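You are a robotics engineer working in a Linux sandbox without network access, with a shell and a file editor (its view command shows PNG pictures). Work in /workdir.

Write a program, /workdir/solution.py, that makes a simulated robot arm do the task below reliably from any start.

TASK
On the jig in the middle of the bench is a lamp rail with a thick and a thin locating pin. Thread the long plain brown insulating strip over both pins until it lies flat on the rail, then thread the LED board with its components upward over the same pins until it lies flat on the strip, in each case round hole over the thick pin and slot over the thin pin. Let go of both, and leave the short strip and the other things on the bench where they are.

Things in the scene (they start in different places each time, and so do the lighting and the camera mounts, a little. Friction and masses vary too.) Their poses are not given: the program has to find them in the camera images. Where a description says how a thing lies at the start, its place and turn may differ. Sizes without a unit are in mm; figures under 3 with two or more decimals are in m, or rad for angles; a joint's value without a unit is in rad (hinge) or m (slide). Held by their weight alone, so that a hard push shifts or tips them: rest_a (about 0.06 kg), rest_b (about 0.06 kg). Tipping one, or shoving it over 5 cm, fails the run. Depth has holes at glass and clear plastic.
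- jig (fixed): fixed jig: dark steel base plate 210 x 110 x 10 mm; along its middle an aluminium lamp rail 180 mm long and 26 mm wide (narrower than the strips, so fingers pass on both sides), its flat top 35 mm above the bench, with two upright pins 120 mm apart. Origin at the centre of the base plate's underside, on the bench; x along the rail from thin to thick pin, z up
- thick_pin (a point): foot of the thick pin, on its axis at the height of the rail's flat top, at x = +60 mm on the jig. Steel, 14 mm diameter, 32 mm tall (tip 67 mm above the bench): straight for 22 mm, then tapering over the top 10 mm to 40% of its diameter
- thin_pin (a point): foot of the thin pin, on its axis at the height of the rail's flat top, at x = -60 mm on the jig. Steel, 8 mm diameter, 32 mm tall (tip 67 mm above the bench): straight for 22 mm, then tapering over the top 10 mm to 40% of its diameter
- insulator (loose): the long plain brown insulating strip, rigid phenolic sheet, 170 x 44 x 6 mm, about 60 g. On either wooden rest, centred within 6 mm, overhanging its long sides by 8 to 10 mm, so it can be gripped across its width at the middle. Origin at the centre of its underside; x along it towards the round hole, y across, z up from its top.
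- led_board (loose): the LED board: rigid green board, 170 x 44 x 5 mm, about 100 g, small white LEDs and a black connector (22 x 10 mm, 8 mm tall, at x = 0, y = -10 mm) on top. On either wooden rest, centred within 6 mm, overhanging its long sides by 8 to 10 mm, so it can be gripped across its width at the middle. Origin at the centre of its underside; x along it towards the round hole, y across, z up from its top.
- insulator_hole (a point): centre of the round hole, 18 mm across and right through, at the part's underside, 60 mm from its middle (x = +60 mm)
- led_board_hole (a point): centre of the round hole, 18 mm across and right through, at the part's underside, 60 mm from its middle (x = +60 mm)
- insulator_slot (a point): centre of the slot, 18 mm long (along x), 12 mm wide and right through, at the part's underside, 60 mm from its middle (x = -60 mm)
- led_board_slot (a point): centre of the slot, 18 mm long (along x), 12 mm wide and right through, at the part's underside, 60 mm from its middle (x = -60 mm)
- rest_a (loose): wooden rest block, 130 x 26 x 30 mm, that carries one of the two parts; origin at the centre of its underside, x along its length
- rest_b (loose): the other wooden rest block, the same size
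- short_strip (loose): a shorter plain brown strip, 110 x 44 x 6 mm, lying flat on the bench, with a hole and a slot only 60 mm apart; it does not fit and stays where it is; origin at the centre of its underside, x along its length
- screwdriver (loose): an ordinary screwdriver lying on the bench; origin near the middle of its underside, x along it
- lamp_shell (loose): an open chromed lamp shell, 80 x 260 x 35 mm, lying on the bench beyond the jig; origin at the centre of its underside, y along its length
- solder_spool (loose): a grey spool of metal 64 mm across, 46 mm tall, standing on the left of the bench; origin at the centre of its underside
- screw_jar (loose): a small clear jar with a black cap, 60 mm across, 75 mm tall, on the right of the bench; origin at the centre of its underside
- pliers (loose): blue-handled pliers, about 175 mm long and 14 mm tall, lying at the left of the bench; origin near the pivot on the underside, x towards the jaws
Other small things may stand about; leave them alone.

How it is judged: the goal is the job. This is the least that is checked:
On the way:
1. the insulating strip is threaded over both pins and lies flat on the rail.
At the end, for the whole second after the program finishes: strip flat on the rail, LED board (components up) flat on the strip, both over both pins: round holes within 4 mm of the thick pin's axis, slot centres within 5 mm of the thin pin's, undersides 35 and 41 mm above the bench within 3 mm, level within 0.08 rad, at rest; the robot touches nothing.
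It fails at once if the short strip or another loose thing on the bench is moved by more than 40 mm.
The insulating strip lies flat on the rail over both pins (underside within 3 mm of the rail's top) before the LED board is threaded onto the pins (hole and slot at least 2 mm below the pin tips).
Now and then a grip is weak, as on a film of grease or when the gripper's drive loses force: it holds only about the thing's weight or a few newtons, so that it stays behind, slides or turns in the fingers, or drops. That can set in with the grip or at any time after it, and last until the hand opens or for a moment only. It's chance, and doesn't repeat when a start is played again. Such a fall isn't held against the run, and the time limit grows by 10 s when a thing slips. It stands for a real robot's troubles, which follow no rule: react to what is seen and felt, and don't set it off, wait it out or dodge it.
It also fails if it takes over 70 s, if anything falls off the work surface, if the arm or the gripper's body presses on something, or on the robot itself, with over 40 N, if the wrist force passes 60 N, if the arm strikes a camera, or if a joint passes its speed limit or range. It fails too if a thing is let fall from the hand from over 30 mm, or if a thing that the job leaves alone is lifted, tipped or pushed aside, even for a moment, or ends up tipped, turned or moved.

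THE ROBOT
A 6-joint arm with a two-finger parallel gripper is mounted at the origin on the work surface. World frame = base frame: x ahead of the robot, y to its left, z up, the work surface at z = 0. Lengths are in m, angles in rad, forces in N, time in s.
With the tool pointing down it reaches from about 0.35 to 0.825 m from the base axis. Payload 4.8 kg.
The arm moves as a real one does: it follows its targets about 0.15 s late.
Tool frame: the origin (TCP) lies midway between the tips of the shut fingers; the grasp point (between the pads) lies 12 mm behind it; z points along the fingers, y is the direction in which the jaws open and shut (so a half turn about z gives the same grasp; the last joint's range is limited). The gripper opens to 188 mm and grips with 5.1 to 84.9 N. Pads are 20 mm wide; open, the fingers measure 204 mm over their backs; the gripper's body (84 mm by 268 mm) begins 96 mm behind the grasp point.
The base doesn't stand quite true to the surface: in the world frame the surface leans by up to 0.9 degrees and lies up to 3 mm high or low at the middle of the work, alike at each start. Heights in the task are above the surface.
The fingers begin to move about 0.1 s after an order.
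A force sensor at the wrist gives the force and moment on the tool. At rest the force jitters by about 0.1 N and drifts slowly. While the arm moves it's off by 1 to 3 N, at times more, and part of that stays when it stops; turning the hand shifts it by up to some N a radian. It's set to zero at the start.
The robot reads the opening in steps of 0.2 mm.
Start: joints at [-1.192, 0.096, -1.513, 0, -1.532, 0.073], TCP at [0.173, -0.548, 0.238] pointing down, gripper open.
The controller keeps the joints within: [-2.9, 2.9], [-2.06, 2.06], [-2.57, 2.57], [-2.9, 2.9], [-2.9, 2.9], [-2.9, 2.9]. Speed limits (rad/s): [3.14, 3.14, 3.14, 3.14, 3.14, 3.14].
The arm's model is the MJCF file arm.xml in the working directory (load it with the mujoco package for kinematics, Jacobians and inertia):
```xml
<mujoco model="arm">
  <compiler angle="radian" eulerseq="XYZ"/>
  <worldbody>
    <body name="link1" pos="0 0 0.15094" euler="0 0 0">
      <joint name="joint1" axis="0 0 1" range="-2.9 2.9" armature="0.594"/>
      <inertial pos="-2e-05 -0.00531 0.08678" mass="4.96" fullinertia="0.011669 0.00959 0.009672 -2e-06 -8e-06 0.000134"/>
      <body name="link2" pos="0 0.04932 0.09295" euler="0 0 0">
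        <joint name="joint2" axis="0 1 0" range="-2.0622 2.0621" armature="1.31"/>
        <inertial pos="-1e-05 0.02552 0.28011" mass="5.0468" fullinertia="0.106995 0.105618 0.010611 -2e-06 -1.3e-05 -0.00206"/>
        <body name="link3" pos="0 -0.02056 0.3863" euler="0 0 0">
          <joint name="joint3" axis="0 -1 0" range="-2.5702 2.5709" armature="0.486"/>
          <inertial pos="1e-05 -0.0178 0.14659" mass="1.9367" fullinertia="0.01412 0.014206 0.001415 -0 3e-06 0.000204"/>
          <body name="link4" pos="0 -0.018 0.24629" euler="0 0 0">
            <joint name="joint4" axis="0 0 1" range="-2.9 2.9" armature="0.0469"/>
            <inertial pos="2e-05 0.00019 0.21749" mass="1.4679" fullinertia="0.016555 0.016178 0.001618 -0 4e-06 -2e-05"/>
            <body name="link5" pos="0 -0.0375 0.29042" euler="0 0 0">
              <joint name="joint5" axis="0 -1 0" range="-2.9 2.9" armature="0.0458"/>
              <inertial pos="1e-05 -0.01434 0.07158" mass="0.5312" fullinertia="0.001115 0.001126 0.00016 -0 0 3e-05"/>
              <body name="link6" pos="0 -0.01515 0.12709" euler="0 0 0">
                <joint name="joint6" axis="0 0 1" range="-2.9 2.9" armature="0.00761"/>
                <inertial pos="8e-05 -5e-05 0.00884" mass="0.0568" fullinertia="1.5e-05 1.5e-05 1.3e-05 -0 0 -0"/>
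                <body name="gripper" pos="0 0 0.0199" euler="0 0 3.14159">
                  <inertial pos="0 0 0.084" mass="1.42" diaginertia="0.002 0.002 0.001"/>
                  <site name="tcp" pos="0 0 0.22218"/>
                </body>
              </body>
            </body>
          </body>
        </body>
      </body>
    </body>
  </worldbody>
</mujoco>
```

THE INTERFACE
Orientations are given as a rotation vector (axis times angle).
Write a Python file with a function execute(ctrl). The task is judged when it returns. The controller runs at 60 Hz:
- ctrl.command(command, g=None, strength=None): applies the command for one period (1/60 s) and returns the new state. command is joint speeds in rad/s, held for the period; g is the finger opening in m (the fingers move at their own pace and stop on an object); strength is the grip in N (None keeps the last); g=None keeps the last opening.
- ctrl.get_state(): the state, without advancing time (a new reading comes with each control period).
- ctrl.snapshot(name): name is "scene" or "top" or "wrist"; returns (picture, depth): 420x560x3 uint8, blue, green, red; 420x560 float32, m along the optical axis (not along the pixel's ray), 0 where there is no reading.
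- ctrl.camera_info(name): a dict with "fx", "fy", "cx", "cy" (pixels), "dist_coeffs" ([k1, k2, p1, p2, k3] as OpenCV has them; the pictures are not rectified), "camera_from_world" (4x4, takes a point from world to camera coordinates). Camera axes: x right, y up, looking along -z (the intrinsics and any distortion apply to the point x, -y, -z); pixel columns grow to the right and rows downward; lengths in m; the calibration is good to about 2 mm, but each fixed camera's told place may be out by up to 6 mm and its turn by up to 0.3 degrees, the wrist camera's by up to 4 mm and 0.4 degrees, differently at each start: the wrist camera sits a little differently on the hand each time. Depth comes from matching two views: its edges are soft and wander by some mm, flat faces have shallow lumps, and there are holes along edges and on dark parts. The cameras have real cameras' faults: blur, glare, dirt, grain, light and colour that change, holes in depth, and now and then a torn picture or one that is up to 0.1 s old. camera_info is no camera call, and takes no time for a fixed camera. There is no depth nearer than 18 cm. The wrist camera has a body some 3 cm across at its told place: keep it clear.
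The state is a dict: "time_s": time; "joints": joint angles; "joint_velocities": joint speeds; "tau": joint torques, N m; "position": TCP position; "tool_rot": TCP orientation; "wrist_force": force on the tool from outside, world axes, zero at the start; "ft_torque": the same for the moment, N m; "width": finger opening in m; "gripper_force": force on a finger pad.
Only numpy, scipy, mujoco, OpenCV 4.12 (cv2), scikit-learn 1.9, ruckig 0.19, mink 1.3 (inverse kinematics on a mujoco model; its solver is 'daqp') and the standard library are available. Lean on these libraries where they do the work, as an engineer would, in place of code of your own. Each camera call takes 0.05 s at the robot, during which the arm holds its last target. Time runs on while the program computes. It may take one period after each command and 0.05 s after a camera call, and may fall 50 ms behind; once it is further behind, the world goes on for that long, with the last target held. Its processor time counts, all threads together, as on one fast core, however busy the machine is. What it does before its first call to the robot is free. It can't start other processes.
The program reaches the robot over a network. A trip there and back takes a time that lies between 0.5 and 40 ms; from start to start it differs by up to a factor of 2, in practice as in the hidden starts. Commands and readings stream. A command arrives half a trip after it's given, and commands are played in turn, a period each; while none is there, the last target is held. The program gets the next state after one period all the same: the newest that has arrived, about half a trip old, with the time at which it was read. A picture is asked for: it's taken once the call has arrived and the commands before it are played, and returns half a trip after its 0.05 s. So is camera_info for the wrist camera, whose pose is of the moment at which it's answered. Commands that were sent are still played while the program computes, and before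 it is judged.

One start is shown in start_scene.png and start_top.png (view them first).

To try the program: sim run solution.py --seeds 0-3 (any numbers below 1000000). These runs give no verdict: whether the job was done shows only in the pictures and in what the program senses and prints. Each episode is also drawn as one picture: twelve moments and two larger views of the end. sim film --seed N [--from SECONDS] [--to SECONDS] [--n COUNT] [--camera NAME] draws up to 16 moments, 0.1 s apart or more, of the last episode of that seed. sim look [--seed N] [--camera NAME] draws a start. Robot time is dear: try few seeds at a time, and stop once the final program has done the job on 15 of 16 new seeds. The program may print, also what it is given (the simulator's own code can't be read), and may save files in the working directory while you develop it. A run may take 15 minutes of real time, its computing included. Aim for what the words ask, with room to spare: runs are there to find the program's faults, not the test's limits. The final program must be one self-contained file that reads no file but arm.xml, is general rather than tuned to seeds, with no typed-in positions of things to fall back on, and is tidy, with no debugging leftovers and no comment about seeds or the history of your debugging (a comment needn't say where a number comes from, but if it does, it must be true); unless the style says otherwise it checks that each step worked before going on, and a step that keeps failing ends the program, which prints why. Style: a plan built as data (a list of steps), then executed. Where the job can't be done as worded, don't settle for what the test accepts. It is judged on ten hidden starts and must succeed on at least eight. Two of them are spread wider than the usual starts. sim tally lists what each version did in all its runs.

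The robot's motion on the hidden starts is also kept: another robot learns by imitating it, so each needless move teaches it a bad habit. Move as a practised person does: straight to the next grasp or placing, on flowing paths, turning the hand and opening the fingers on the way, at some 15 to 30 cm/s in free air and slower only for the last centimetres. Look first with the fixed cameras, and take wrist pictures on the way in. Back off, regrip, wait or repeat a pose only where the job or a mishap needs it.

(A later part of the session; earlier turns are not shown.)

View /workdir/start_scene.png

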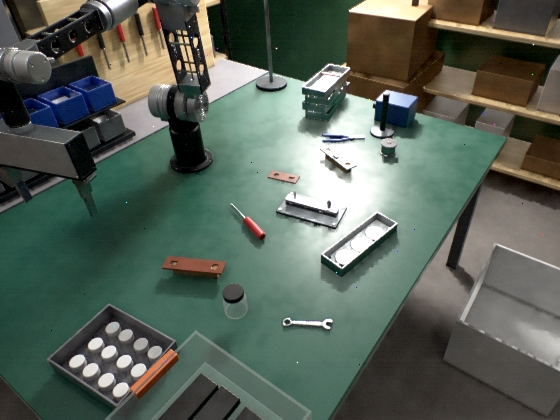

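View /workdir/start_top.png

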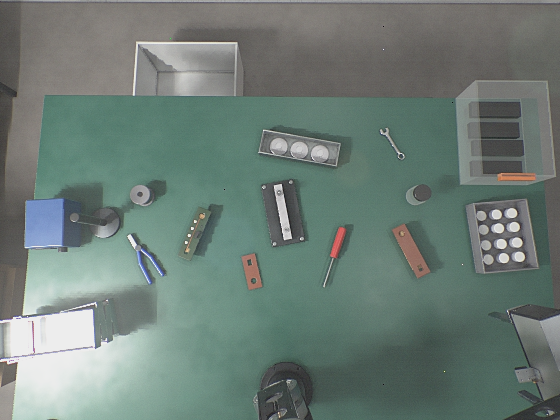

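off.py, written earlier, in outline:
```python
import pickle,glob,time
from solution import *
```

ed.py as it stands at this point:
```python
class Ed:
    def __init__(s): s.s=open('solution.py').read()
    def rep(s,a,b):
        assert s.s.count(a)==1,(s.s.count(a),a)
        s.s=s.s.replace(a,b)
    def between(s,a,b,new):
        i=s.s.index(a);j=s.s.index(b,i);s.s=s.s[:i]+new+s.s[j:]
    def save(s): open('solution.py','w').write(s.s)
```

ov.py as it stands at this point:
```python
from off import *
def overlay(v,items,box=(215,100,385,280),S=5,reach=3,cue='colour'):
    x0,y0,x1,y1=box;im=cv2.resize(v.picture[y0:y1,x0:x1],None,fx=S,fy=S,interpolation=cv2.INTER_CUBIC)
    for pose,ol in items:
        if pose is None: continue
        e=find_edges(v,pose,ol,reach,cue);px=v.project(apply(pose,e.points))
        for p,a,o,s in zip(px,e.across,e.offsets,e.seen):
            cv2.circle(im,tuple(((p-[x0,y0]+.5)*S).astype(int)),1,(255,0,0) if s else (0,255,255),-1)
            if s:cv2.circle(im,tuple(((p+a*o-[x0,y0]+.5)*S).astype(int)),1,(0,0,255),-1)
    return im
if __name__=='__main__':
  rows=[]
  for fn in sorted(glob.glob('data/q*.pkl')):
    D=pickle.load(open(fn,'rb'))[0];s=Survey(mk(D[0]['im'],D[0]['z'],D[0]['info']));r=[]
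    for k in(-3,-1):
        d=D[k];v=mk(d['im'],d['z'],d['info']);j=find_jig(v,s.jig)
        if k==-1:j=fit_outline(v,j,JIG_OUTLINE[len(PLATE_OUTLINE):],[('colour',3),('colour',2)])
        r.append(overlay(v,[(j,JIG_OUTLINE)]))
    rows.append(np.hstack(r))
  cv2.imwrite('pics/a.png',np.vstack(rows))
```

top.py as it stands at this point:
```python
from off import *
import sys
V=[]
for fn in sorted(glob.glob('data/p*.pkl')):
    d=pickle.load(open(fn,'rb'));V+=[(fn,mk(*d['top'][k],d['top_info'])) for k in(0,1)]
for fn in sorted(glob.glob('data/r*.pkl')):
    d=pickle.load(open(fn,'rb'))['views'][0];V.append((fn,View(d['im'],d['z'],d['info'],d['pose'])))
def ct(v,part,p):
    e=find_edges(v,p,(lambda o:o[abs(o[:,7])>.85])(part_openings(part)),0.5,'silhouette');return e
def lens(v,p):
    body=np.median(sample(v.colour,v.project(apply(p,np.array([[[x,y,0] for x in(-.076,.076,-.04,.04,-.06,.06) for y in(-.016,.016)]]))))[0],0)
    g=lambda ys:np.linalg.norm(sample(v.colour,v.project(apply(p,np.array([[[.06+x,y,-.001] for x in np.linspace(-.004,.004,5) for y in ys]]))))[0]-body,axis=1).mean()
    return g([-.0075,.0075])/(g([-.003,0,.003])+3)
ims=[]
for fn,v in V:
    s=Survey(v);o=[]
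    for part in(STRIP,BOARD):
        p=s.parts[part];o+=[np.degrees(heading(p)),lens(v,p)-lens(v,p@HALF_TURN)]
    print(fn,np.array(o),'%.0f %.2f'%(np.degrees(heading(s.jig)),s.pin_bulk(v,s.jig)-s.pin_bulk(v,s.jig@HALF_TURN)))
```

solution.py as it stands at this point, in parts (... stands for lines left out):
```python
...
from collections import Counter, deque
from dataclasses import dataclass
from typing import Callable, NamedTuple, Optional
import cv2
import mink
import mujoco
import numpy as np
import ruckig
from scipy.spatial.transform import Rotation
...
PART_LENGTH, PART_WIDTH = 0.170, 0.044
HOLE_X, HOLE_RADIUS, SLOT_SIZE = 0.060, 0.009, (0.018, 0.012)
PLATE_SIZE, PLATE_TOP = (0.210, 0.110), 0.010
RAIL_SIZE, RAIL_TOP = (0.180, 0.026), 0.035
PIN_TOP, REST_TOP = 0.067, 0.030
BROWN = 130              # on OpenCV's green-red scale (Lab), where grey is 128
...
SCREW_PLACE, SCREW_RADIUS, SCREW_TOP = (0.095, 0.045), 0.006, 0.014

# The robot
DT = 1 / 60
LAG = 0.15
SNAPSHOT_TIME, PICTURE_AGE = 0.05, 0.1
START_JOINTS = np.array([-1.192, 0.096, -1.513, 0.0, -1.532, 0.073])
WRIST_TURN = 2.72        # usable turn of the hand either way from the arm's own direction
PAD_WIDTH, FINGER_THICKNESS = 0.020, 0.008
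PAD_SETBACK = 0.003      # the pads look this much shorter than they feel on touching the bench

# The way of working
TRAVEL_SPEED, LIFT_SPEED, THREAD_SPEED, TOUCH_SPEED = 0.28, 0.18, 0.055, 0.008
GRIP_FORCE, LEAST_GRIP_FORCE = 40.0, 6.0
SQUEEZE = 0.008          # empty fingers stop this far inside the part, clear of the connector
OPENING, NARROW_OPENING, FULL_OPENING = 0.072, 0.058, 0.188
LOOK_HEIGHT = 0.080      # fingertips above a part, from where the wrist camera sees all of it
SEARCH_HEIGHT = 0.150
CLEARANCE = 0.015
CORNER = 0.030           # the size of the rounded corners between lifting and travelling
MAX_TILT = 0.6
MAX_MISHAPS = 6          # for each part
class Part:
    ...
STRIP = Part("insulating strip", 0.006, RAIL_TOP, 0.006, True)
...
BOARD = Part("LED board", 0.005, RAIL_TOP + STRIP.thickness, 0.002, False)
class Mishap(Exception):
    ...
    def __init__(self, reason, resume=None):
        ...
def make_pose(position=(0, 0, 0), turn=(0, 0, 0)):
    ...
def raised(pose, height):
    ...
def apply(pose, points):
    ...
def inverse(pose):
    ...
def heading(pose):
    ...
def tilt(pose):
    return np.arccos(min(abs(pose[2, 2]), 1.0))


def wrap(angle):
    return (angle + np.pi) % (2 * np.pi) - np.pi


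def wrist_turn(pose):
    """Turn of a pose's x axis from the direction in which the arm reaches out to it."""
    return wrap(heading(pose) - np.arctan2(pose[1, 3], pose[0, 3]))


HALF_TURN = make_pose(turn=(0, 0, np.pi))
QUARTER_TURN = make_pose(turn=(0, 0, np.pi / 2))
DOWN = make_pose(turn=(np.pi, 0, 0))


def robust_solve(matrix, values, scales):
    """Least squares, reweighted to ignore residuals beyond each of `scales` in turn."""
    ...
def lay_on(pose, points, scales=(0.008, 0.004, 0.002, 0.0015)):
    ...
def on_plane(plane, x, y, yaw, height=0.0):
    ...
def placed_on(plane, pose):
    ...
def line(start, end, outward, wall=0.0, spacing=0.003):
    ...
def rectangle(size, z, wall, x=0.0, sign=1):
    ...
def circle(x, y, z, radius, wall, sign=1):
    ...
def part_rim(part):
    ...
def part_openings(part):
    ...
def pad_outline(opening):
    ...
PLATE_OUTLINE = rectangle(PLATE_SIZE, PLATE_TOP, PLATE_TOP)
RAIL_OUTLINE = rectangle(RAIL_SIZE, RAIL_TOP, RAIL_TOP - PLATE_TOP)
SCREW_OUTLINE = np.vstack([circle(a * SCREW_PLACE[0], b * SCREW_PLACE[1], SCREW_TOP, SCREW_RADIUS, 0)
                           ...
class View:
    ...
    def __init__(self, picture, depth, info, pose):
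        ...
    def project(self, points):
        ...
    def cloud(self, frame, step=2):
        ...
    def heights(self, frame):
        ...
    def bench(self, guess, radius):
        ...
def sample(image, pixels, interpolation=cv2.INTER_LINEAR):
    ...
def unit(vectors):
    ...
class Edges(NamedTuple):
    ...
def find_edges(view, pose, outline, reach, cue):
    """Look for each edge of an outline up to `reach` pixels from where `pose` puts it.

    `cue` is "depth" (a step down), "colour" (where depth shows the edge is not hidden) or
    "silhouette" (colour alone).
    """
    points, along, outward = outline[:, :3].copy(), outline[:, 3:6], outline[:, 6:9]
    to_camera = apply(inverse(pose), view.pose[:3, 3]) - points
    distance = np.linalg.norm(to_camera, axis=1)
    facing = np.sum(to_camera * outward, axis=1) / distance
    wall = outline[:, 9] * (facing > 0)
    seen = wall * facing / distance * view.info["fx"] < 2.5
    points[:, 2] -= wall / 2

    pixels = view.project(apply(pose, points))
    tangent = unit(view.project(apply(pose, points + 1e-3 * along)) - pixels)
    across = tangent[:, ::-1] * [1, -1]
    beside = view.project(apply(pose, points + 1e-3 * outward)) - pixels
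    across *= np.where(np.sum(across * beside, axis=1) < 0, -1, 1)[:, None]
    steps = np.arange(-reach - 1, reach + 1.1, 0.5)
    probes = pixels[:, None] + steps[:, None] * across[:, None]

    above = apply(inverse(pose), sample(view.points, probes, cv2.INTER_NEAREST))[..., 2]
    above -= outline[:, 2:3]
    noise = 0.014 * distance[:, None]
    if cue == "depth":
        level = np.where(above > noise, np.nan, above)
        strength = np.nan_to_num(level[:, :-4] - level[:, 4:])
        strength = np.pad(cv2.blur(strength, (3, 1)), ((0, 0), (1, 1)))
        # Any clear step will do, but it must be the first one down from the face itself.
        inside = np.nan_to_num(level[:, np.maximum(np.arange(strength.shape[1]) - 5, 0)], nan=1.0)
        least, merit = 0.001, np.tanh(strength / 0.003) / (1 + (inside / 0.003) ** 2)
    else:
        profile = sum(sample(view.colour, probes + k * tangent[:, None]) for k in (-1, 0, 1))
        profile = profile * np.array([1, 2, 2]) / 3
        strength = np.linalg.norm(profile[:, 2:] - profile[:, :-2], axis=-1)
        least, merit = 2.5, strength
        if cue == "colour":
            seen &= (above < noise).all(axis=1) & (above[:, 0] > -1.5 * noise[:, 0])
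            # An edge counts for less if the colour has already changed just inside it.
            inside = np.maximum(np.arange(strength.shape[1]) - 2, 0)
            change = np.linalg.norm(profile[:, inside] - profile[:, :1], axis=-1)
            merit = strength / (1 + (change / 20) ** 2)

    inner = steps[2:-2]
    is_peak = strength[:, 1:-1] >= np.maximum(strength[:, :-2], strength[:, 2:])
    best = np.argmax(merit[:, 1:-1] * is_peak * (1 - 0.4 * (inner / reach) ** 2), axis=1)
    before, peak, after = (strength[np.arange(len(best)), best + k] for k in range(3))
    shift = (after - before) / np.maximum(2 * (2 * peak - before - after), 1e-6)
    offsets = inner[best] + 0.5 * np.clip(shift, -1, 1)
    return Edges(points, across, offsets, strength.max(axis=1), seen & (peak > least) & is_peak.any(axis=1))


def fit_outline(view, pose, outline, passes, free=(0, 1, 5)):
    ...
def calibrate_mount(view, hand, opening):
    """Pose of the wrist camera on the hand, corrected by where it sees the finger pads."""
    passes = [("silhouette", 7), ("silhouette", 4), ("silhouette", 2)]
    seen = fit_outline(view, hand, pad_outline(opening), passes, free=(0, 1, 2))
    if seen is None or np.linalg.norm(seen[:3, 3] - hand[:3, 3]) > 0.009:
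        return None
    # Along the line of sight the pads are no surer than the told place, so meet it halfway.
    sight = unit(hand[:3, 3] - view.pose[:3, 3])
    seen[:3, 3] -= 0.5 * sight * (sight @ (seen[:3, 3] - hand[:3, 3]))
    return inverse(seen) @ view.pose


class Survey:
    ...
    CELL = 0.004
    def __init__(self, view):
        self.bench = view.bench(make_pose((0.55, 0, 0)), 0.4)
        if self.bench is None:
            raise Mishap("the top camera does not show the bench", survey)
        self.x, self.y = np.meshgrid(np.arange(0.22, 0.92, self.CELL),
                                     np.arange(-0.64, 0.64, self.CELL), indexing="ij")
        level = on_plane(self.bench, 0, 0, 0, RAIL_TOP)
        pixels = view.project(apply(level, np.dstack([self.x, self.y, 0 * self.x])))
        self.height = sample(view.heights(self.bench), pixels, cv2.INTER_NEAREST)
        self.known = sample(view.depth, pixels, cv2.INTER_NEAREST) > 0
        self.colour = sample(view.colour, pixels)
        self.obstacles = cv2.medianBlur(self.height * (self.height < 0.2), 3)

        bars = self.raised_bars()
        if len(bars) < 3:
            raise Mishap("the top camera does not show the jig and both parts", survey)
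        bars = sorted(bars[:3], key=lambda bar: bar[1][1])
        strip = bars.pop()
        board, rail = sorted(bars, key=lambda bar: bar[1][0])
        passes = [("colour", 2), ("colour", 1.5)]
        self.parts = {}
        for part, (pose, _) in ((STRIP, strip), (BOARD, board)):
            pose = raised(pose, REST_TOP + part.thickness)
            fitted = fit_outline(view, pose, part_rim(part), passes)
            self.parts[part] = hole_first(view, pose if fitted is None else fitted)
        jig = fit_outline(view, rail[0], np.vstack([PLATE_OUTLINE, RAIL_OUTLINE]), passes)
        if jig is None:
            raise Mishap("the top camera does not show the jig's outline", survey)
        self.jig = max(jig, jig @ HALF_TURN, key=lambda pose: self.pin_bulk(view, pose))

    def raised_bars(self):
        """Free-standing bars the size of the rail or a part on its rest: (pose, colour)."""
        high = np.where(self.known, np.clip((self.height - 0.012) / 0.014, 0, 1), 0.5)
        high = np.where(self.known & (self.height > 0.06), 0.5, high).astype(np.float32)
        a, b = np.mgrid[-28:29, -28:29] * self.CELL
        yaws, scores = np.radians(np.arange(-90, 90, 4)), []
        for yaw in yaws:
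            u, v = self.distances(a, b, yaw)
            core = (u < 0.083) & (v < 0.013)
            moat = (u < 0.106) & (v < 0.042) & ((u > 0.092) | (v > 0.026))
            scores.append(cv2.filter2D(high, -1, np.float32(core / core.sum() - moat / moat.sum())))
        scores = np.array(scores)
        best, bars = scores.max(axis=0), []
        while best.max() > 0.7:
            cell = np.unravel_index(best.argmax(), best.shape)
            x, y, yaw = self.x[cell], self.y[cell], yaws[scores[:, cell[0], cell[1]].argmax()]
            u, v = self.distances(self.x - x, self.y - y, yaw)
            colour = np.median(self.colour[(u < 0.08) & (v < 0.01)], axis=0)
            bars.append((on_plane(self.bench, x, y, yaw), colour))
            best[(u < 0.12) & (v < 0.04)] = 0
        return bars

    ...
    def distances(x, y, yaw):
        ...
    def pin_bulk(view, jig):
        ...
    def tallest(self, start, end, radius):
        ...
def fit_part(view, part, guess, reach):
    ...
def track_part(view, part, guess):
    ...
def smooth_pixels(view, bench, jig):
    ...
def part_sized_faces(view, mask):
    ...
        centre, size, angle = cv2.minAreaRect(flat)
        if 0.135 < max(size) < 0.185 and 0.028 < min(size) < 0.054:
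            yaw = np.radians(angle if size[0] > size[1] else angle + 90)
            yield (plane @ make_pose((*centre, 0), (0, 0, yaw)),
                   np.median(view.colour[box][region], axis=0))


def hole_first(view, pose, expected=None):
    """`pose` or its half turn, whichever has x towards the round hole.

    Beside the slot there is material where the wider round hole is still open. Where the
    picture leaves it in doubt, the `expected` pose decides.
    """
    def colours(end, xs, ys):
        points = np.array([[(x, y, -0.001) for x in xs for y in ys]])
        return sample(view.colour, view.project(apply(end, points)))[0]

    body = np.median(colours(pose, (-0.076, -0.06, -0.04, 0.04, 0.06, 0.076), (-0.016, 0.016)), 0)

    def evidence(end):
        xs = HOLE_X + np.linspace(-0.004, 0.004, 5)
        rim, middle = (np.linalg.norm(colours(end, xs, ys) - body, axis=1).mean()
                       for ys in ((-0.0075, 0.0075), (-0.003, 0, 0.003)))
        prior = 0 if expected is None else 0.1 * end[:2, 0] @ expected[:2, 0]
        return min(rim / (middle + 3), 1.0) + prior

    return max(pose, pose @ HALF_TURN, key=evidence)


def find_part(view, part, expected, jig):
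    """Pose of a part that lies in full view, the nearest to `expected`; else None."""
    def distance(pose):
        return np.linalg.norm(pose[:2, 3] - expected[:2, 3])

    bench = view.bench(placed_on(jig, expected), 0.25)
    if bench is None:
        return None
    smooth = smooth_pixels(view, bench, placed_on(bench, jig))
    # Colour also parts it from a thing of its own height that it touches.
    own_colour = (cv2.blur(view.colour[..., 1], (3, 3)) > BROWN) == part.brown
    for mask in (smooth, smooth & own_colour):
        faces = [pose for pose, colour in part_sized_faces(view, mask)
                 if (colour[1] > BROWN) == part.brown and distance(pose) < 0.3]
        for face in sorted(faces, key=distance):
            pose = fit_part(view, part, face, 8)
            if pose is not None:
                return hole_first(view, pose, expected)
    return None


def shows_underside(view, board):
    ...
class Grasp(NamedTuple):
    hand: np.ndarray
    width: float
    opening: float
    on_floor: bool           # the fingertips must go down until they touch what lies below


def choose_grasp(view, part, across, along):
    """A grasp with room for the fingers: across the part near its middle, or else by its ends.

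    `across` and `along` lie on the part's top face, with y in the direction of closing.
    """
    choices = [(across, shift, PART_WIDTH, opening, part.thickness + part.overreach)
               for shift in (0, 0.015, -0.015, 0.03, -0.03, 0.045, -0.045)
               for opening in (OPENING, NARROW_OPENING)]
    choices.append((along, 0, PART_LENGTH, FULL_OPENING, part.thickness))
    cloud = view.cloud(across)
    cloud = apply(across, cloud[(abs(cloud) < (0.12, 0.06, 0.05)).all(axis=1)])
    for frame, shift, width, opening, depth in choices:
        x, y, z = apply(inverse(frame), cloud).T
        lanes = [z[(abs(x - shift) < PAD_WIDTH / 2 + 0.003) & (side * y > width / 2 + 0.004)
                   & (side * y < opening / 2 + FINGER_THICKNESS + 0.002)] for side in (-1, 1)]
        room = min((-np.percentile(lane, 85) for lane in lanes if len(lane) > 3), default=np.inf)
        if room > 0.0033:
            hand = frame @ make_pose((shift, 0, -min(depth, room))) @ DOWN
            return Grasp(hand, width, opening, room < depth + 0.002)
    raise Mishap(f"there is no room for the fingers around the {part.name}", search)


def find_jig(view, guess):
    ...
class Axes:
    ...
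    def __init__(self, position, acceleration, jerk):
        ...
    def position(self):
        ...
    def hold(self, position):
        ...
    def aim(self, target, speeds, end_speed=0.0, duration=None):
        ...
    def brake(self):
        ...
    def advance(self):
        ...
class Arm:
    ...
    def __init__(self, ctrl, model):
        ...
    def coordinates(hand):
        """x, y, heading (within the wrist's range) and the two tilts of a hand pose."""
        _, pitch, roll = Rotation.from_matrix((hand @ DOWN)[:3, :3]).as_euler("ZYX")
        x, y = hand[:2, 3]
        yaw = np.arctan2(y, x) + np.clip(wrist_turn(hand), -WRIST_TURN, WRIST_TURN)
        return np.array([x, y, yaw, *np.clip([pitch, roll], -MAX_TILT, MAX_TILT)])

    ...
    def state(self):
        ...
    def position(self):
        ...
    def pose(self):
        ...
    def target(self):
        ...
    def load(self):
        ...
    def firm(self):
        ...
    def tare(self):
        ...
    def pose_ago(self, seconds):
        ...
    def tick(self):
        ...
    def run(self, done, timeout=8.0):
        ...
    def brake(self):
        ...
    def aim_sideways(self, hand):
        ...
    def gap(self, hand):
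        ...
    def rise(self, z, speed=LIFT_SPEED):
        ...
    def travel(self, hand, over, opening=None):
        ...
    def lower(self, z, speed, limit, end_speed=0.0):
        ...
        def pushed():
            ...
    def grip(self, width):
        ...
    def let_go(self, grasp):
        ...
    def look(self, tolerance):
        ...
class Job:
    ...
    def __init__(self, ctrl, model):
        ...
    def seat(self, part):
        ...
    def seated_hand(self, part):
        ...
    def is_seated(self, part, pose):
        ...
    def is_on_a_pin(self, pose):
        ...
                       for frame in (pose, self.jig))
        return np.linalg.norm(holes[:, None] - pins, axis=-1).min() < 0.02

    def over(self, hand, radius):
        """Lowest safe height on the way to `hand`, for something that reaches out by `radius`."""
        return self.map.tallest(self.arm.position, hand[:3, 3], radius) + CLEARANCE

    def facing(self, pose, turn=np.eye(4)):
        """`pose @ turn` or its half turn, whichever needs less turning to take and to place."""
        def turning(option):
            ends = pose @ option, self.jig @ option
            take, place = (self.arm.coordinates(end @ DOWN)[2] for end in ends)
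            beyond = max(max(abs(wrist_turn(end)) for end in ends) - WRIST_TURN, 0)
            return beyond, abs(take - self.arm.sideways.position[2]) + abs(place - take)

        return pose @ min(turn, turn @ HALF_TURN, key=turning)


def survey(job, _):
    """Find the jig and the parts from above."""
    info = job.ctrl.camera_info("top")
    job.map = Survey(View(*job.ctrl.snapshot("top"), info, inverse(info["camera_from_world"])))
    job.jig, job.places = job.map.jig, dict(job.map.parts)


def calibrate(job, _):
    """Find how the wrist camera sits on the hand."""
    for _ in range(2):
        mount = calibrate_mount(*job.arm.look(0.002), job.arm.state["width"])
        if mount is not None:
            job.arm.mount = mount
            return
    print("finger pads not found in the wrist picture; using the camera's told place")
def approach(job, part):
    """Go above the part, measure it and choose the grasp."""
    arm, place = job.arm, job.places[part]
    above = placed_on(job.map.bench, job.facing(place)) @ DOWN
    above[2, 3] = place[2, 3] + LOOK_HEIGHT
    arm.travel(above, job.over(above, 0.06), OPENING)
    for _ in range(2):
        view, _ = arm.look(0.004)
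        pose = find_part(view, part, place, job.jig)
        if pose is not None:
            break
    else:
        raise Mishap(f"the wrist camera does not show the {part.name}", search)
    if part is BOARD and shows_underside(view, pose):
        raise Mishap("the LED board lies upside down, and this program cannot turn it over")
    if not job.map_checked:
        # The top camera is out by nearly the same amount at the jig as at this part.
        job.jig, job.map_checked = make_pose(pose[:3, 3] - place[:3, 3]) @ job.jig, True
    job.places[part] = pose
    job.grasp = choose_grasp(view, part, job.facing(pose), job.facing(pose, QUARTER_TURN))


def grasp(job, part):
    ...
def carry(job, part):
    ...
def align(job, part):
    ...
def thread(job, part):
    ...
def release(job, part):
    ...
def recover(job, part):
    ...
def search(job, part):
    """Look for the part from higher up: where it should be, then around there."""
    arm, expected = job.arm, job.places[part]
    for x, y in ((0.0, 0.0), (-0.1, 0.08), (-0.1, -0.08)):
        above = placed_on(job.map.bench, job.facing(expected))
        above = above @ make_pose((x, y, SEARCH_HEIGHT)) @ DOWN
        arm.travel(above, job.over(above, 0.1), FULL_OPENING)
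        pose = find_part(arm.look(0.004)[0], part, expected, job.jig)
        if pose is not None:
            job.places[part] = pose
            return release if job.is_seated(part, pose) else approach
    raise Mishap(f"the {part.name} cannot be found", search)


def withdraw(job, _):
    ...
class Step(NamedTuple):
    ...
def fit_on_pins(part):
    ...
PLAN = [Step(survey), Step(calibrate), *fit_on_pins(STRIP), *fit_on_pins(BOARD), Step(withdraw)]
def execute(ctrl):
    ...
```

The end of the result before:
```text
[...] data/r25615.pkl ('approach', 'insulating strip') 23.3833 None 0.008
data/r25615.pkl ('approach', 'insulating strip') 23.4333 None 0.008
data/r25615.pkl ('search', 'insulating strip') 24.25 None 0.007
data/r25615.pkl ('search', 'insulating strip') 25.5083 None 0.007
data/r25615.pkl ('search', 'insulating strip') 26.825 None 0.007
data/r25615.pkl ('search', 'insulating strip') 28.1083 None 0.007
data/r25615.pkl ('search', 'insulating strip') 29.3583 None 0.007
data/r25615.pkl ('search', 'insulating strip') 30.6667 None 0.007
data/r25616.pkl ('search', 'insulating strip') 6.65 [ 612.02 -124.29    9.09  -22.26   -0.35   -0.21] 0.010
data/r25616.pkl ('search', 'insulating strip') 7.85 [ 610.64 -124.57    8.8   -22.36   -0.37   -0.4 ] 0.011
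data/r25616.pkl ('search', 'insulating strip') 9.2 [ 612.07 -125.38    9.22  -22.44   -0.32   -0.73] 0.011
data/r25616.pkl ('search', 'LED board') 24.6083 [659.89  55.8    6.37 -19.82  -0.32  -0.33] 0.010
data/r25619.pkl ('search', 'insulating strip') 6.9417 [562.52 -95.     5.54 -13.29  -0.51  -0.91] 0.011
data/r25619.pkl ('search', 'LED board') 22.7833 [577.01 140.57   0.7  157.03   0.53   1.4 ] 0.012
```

```bash
cd /workdir; python - <<'E'
import pickle,cv2,numpy as np
L=pickle.load(open('data/r25619.pkl','rb'))
a=cv2.resize(L['views'][0]['im'][110:330,110:470],None,fx=3,fy=3,interpolation=cv2.INTER_CUBIC);cv2.imwrite('pics/b.png',a)
g=np.array(L['log']);print(g[::60][:,[0,1,2,15,20]].round(2))
E
```

View /workdir/pics/b.png

```text
[[ 2.600e-01  1.700e-01 -5.500e-01 -1.190e+00  7.000e-02]
 [ 1.260e+00  3.000e-01 -4.500e-01 -9.100e-01  2.500e-01]
 [ 2.260e+00  5.100e-01 -2.600e-01 -4.000e-01  5.700e-01]
 [ 3.310e+00  5.700e-01 -2.100e-01 -2.800e-01  6.400e-01]
 [ 4.310e+00  5.700e-01 -2.100e-01 -2.800e-01  6.500e-01]
 [ 5.310e+00  5.900e-01 -1.400e-01 -1.500e-01  5.400e-01]
 [ 6.310e+00  6.100e-01  2.000e-02  1.200e-01  4.100e-01]
 [ 7.360e+00  6.000e-01  0.000e+00  8.000e-02  4.400e-01]
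 [ 8.410e+00  5.600e-01 -9.000e-02 -9.000e-02  1.500e-01]
 [ 9.410e+00  5.600e-01 -9.000e-02 -8.000e-02  1.600e-01]
 [ 1.041e+01  5.600e-01 -1.000e-01 -9.000e-02  1.600e-01]
 [ 1.141e+01  6.000e-01  1.000e-02  9.000e-02  3.700e-01]
 [ 1.247e+01  6.100e-01  2.000e-02  1.100e-01  4.200e-01]
 [ 1.352e+01  6.100e-01  2.000e-02  1.100e-01  4.200e-01]
 [ 1.452e+01  5.700e-01  1.100e-01  2.700e-01  2.200e-01]
 [ 1.557e+01  4.600e-01  2.900e-01  6.400e-01 -1.200e-01]
 [ 1.657e+01  4.500e-01  2.800e-01  6.400e-01 -1.300e-01]
 [ 1.757e+01  4.600e-01  2.800e-01  6.400e-01 -1.700e-01]
 [ 1.857e+01  5.500e-01  1.300e-01  3.100e-01 -1.690e+00]
 [ 1.957e+01  6.000e-01  3.000e-02  1.200e-01 -2.840e+00]
 [ 2.057e+01  5.900e-01  5.000e-02  1.500e-01 -1.770e+00]
 [ 2.157e+01  5.800e-01  7.000e-02  1.800e-01 -3.400e-01]
 [ 2.257e+01  5.700e-01  9.000e-02  2.300e-01  9.900e-01]
 [ 2.362e+01  5.700e-01  1.000e-01  2.500e-01  5.700e-01]
 [ 2.462e+01  5.700e-01  1.200e-01  2.700e-01 -8.200e-01]
 [ 2.562e+01  5.700e-01  1.300e-01  3.100e-01 -2.160e+00]
 [ 2.668e+01  5.800e-01  1.400e-01  3.100e-01 -2.420e+00]
 [ 2.768e+01  5.800e-01  1.400e-01  3.100e-01 -2.420e+00]
 [ 2.868e+01  5.800e-01  1.400e-01  3.000e-01 -2.400e+00]
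 [ 2.968e+01  5.900e-01  9.000e-02  2.200e-01 -1.290e+00]
 [ 3.068e+01  6.000e-01  5.000e-02  1.500e-01  4.000e-02]
 [ 3.172e+01  6.100e-01  2.000e-02  1.200e-01  4.300e-01]
 [ 3.272e+01  6.100e-01  2.000e-02  1.200e-01  4.300e-01]]
```

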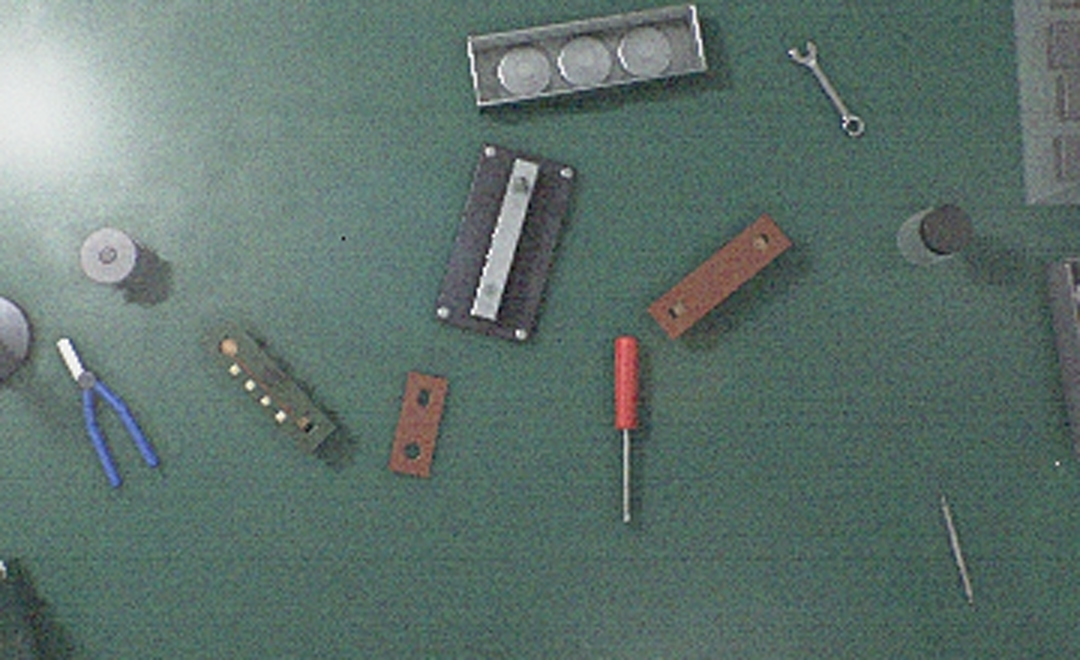

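```bash
cd /workdir; cat > hs.py <<'E'
from off import *
def cues(v,part,p):
    S=lambda img,end,xs,ys,z=-.001:sample(img,v.project(apply(end,np.array([[(x,y,z) for x in xs for y in ys]]))))[0]
    body=np.median(S(v.colour,p,(-.076,-.06,-.04,.04,.06,.076),(-.016,.016)),0);H=v.heights(p);r=[]
    for end in(p,p@HALF_TURN):
        xs=.06+np.linspace(-.004,.004,5)
        rim,mid=(np.linalg.norm(S(v.colour,end,xs,ys)-body,axis=1).mean() for ys in((-.0075,.0075),(-.003,0,.003)))
        o=part_openings(part);e=find_edges(v,end,o[abs(o[:,7])>.85],.5,'silhouette')
        drim=np.clip(-S(H,end,xs,(-.0075,.0075),0)/.005,-.2,1).mean()
        # width from gradient profile
        ys=np.arange(-.012,.01201,.0005);P=np.array([S(v.colour,end,xs,[y]).mean(0) for y in ys]);g=np.linalg.norm((P[2:]-P[:-2])*[1,2,2],axis=1);yy=abs(ys[1:-1])
        a,b=g[(yy>.0078)&(yy<.0102)].mean(),g[(yy>.0048)&(yy<.0072)].mean()
        led=S(v.colour,end,np.linspace(-.045,.045,30),(.009,.011,.013),0)[:,0];led=(np.percentile(led,85)-body[0])/body[0]
        r.append([min(rim/(mid+3),1),np.log(np.sqrt(e.strengths).mean()),drim,(a-b)/(a+b),led])
    return np.subtract(*r)
R={}
for fn in sorted(glob.glob('data/r*.pkl')):
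    L=pickle.load(open(fn,'rb'));seen=set()
    for d in L['views']:
        v=View(d['im'],d['z'],d['info'],d['pose'])
        if d['step'][0]=='survey':
            for part,p in Survey(v).parts.items():
                p=p if p[0,0]>0 else p@HALF_TURN;R.setdefault(('top',part.name),[]).append(cues(v,part,p))
        if d['step'][0]=='approach' and d['step'] not in seen:
            seen.add(d['step']);part=STRIP if 'strip' in d['step'][1] else BOARD
            p=find_part(v,part,d['places'][part.name],d['jig']);p=p if p[0,0]>0 else p@HALF_TURN
            R.setdefault(('wrist',part.name),[]).append(cues(v,part,p))
for k,x in R.items():print(k);print(np.array(x).T)
E
python hs.py
```

```text
('top', 'insulating strip')
[[ 0.18  0.31  0.06  0.15  0.46  0.    0.26  0.01  0.    0.46  0.4   0.21]
 [-0.   -0.03  0.11  0.08  0.09  0.06  0.05  0.13  0.06  0.09  0.07  0.04]
 [-0.65  0.59  0.76  0.13  0.01  0.11  0.18  0.01  0.11  0.01  0.11  0.34]
 [ 0.22  0.41  0.16  0.39  0.23  0.28  0.3   0.02  0.28  0.23  0.45  0.09]
 [ 0.01  0.    0.    0.    0.01  0.01 -0.01  0.05  0.01  0.01 -0.    0.01]]
('top', 'LED board')
[[ 0.28  0.36  0.24  0.21  0.31  0.34  0.34  0.01  0.34  0.31  0.24 -0.28]
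 [-0.02  0.03  0.15  0.04 -0.04 -0.04  0.03  0.08 -0.04 -0.04  0.05  0.15]
 [ 0.31  0.5  -0.08  0.47  0.28  0.92  0.32  0.45  0.92  0.28  0.82 -0.2 ]
 [ 0.53  0.77  0.31  0.34  0.55  0.26  0.4   0.52  0.26  0.55  0.62  0.02]
 [ 0.83  0.79  0.97  0.62  1.24  0.56  0.61  0.63  0.56  1.24  0.69  0.71]]
('wrist', 'insulating strip')
[[ 0.75  0.64  0.62  0.66  0.51  0.26  0.56  0.06  0.16  0.23  0.76  0.09]
 [ 0.25  0.25  0.25  0.29  0.19  0.24  0.21  0.09  0.19  0.17  0.18  0.15]
 [ 0.18  0.82  0.47  0.79  0.78  0.69  0.68  0.2   0.58  0.48  0.34  0.34]
 [ 0.79  0.61  0.62  0.72  0.81  0.69  0.83  0.26  0.61  0.55  0.83  0.2 ]
 [-0.02 -0.02  0.06 -0.03  0.02 -0.02  0.04  0.03 -0.01  0.03 -0.01  0.02]]
('wrist', 'LED board')
[[0.28 0.21 0.2  0.43 0.41 0.33 0.28 0.36 0.49 0.1 ]
 [0.31 0.06 0.22 0.18 0.25 0.15 0.29 0.19 0.37 0.26]
 [0.38 0.81 0.15 0.92 0.73 0.57 0.46 0.62 0.75 0.02]
 [0.54 0.48 0.33 0.43 0.72 0.39 0.74 0.55 1.16 0.01]
 [0.51 1.22 0.92 1.36 0.9  1.35 0.9  0.96 1.43 1.66]]
```

```bash
cd /workdir; python - <<'E'
from ed import Ed
e=Ed()
e.between("def hole_first","def find_part",'''def hole_first(view, part, pose, expected):
    """`pose` or its half turn, whichever has x towards the round hole.

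    The round hole is wider than the slot, and the board's LEDs lie on its +y side. Where
    the picture leaves it in doubt, the direction of `expected` decides.
    """
    heights, openings = view.heights(pose), part_openings(part)
    flanks = openings[abs(openings[:, 7]) > 0.85]
    hole = HOLE_X + np.linspace(-0.004, 0.004, 5)

    def probe(image, end, xs, ys):
        points = np.array([[(x, y, -0.001) for x in xs] for y in ys])
        return sample(image, view.project(apply(end, points)))

    def edge_strength(end, y):
        ys = [side * (y + step) for step in (-0.001, 0.001) for side in (-1, 1)]
        colours = probe(view.colour, end, hole, ys).mean(axis=1)
        return np.linalg.norm((colours[2:] - colours[:2]) * [1, 2, 2], axis=1).mean() + 0.5

    def evidence(end):
        wide, narrow = edge_strength(end, HOLE_RADIUS), edge_strength(end, SLOT_SIZE[1] / 2)
        outline = np.sqrt(find_edges(view, end, flanks, 0.5, "silhouette").strengths).mean()
        sunk = np.clip(-probe(heights, end, hole, (-0.0075, 0.0075)) / part.thickness, 0, 1).mean()
        total = (wide - narrow) / (wide + narrow) + 2 * np.log(outline + 1e-3) + 0.4 * sunk
        if part is BOARD:
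            light = probe(view.colour, end, np.linspace(-0.045, 0.045, 30), (0.009, 0.011, 0.013))
            total += 2 * np.log1p(np.percentile(light[..., 0], 85))
        return total + 0.1 * end[:2, 0] @ expected[:2, 0]

    return max(pose, pose @ HALF_TURN, key=evidence)


''')
e.rep("hole_first(view, pose, expected)","hole_first(view, part, pose, expected)")
e.between("        self.parts = {}\n","    def raised_bars",'''        jig = fit_outline(view, rail[0], np.vstack([PLATE_OUTLINE, RAIL_OUTLINE]), passes)
        jig = rail[0] if jig is None else jig
        self.jig = max(jig, jig @ HALF_TURN, key=lambda pose: self.pin_bulk(view, pose))
        self.parts = {}
        for part, (pose, _) in ((STRIP, strip), (BOARD, board)):
            pose = raised(pose, REST_TOP + part.thickness)
            fitted = fit_outline(view, pose, part_rim(part), passes)
            self.parts[part] = hole_first(view, part, pose if fitted is None else fitted, self.jig)

''')
e.rep('''WRIST_TURN = 2.72        # usable turn of the hand either way from the arm's own direction
''','''WRIST_TURN = 2.85        # usable turn of the last joint either way
ARM_OFFSET = 0.042       # of the hand from the plane that turns with the first joint
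''')
e.between("def wrist_turn","HALF_TURN =",'''def arm_direction(pose):
    """The angle of the first joint with the hand pointing down at a pose."""
    x, y = pose[:2, 3]
    return np.arctan2(y, x) + np.arcsin(ARM_OFFSET / np.hypot(x, y))


def wrist_turn(pose):
    """Turn of a pose's x axis from the direction in which the arm reaches out to it."""
    return wrap(heading(pose) - arm_direction(pose))


''')
e.rep('''        x, y = hand[:2, 3]
        yaw = np.arctan2(y, x) + np.clip(wrist_turn(hand), -WRIST_TURN, WRIST_TURN)
        return np.array([x, y, yaw,''','''        yaw = arm_direction(hand) + np.clip(wrist_turn(hand), -WRIST_TURN, WRIST_TURN)
        return np.array([*hand[:2, 3], yaw,''')
e.between("    def facing","def survey(job",'''    def facing(self, pose, turn=np.eye(4)):
        """`pose @ turn` or its half turn, whichever needs less turning to take and to place.

        None if the wrist can manage neither.
        """
        def turning(option):
            take, place = (self.arm.coordinates(end @ option @ DOWN)[2] for end in (pose, self.jig))
            return abs(take - self.arm.sideways.position[2]) + abs(place - take)

        options = [option for option in (turn, turn @ HALF_TURN)
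                   if all(abs(wrist_turn(end @ option)) < WRIST_TURN for end in (pose, self.jig))]
        return pose @ min(options, key=turning) if options else None

    def above(self, pose, height):
        """A level hand pose above a part, turned ready for taking it."""
        frame = self.facing(pose)
        frame = self.facing(pose, QUARTER_TURN) if frame is None else frame
        return on_plane(self.map.bench, *pose[:2, 3], heading(frame), height) @ DOWN


''')
e.rep('''    above = placed_on(job.map.bench, job.facing(place)) @ DOWN
    above[2, 3] = place[2, 3] + LOOK_HEIGHT
''','''    above = job.above(place, (inverse(job.map.bench) @ place)[2, 3] + LOOK_HEIGHT)
''')
e.rep('''        above = placed_on(job.map.bench, job.facing(expected))
        above = above @ make_pose((x, y, SEARCH_HEIGHT)) @ DOWN
''','''        above = job.above(expected, SEARCH_HEIGHT) @ make_pose((x, y, 0))
''')
e.rep('''    `across` and `along` lie on the part's top face, with y in the direction of closing.
''','''    `across` and `along` lie on the part's top face, with y in the direction of closing;
    one that the wrist cannot reach is None.
''')
e.rep("def choose_grasp(view, part, across, along)","def choose_grasp(view, part, pose, across, along)")
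e.rep("choose_grasp(view, part, job.facing(pose), job","choose_grasp(view, part, pose, job.facing(pose), job")
e.rep('''    cloud = view.cloud(across)
    cloud = apply(across, cloud''','''    cloud = view.cloud(pose)
    cloud = apply(pose, cloud''')
e.rep('''depth in choices:
''','''depth in choices:
        if frame is None:
            continue
''')
e.save()
E
cat > hs2.py <<'E'
from ov import *
import builtins,solution
def mx(*a,key=None,**k):
    if key is not None and getattr(key,'__name__','')=='evidence':
        p,q=a if a[0][0,0]>0 else a[::-1];M.append(key(p)-key(q))
    return builtins.max(*a,key=key,**k)
solution.max=mx
import sys
R={};J=[]
for fn in sys.argv[1:]:
    L=pickle.load(open(fn,'rb'));seen=set()
    for d in L['views']:
        M=[]
        if d['step'][0]=='survey':
            v=View(d['im'],d['z'],d['info'],d['pose']);s=Survey(v);R.setdefault('topS',[]).append(M[0]);R.setdefault('topB',[]).append(M[1])
            R.setdefault('pin',[]).append(s.pin_bulk(v,s.jig)-s.pin_bulk(v,s.jig@HALF_TURN));R.setdefault('jigyaw',[]).append(round(np.degrees(heading(s.jig))))
        if d['step'][0]=='approach' and d['step'] not in seen:
            v=View(d['im'],d['z'],d['info'],d['pose']);seen.add(d['step']);part=STRIP if 'strip' in d['step'][1] else BOARD
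            p=find_part(v,part,d['places'][part.name],d['jig']);R.setdefault(part.name,[]).extend(M)
            if M and M[0]<.75:J.append(overlay(v,[(p,np.vstack([part_rim(part),part_openings(part)]))],box=(265,130,345,280)))
for k,x in R.items():print(k,np.array(x))
if J:cv2.imwrite('pics/b.png',np.hstack(J))
E
python hs2.py data/r*.pkl
```

View /workdir/pics/b.png

```text
topS [0.1  0.89 0.75 0.77 0.5  0.64 0.48 0.39 0.64 0.5  0.8  0.44]
topB [1.92 2.4  2.15 1.67 2.38 1.49 1.69 1.95 1.49 2.38 2.2  1.43]
pin [0.27 0.24 0.31 0.38 0.28 0.26 0.35 0.23 0.26 0.28 0.3  0.45]
jigyaw [-33 -28  -9 -19  20  19 -24 -33  19  20 -22 -17]
insulating strip [1.57 1.48 1.64 1.68 1.52 1.51 1.58 0.75 1.39 1.28 1.54 0.68]
LED board [2.2  2.69 2.42 3.13 2.86 2.74 2.83 2.65 4.35 2.28]
```

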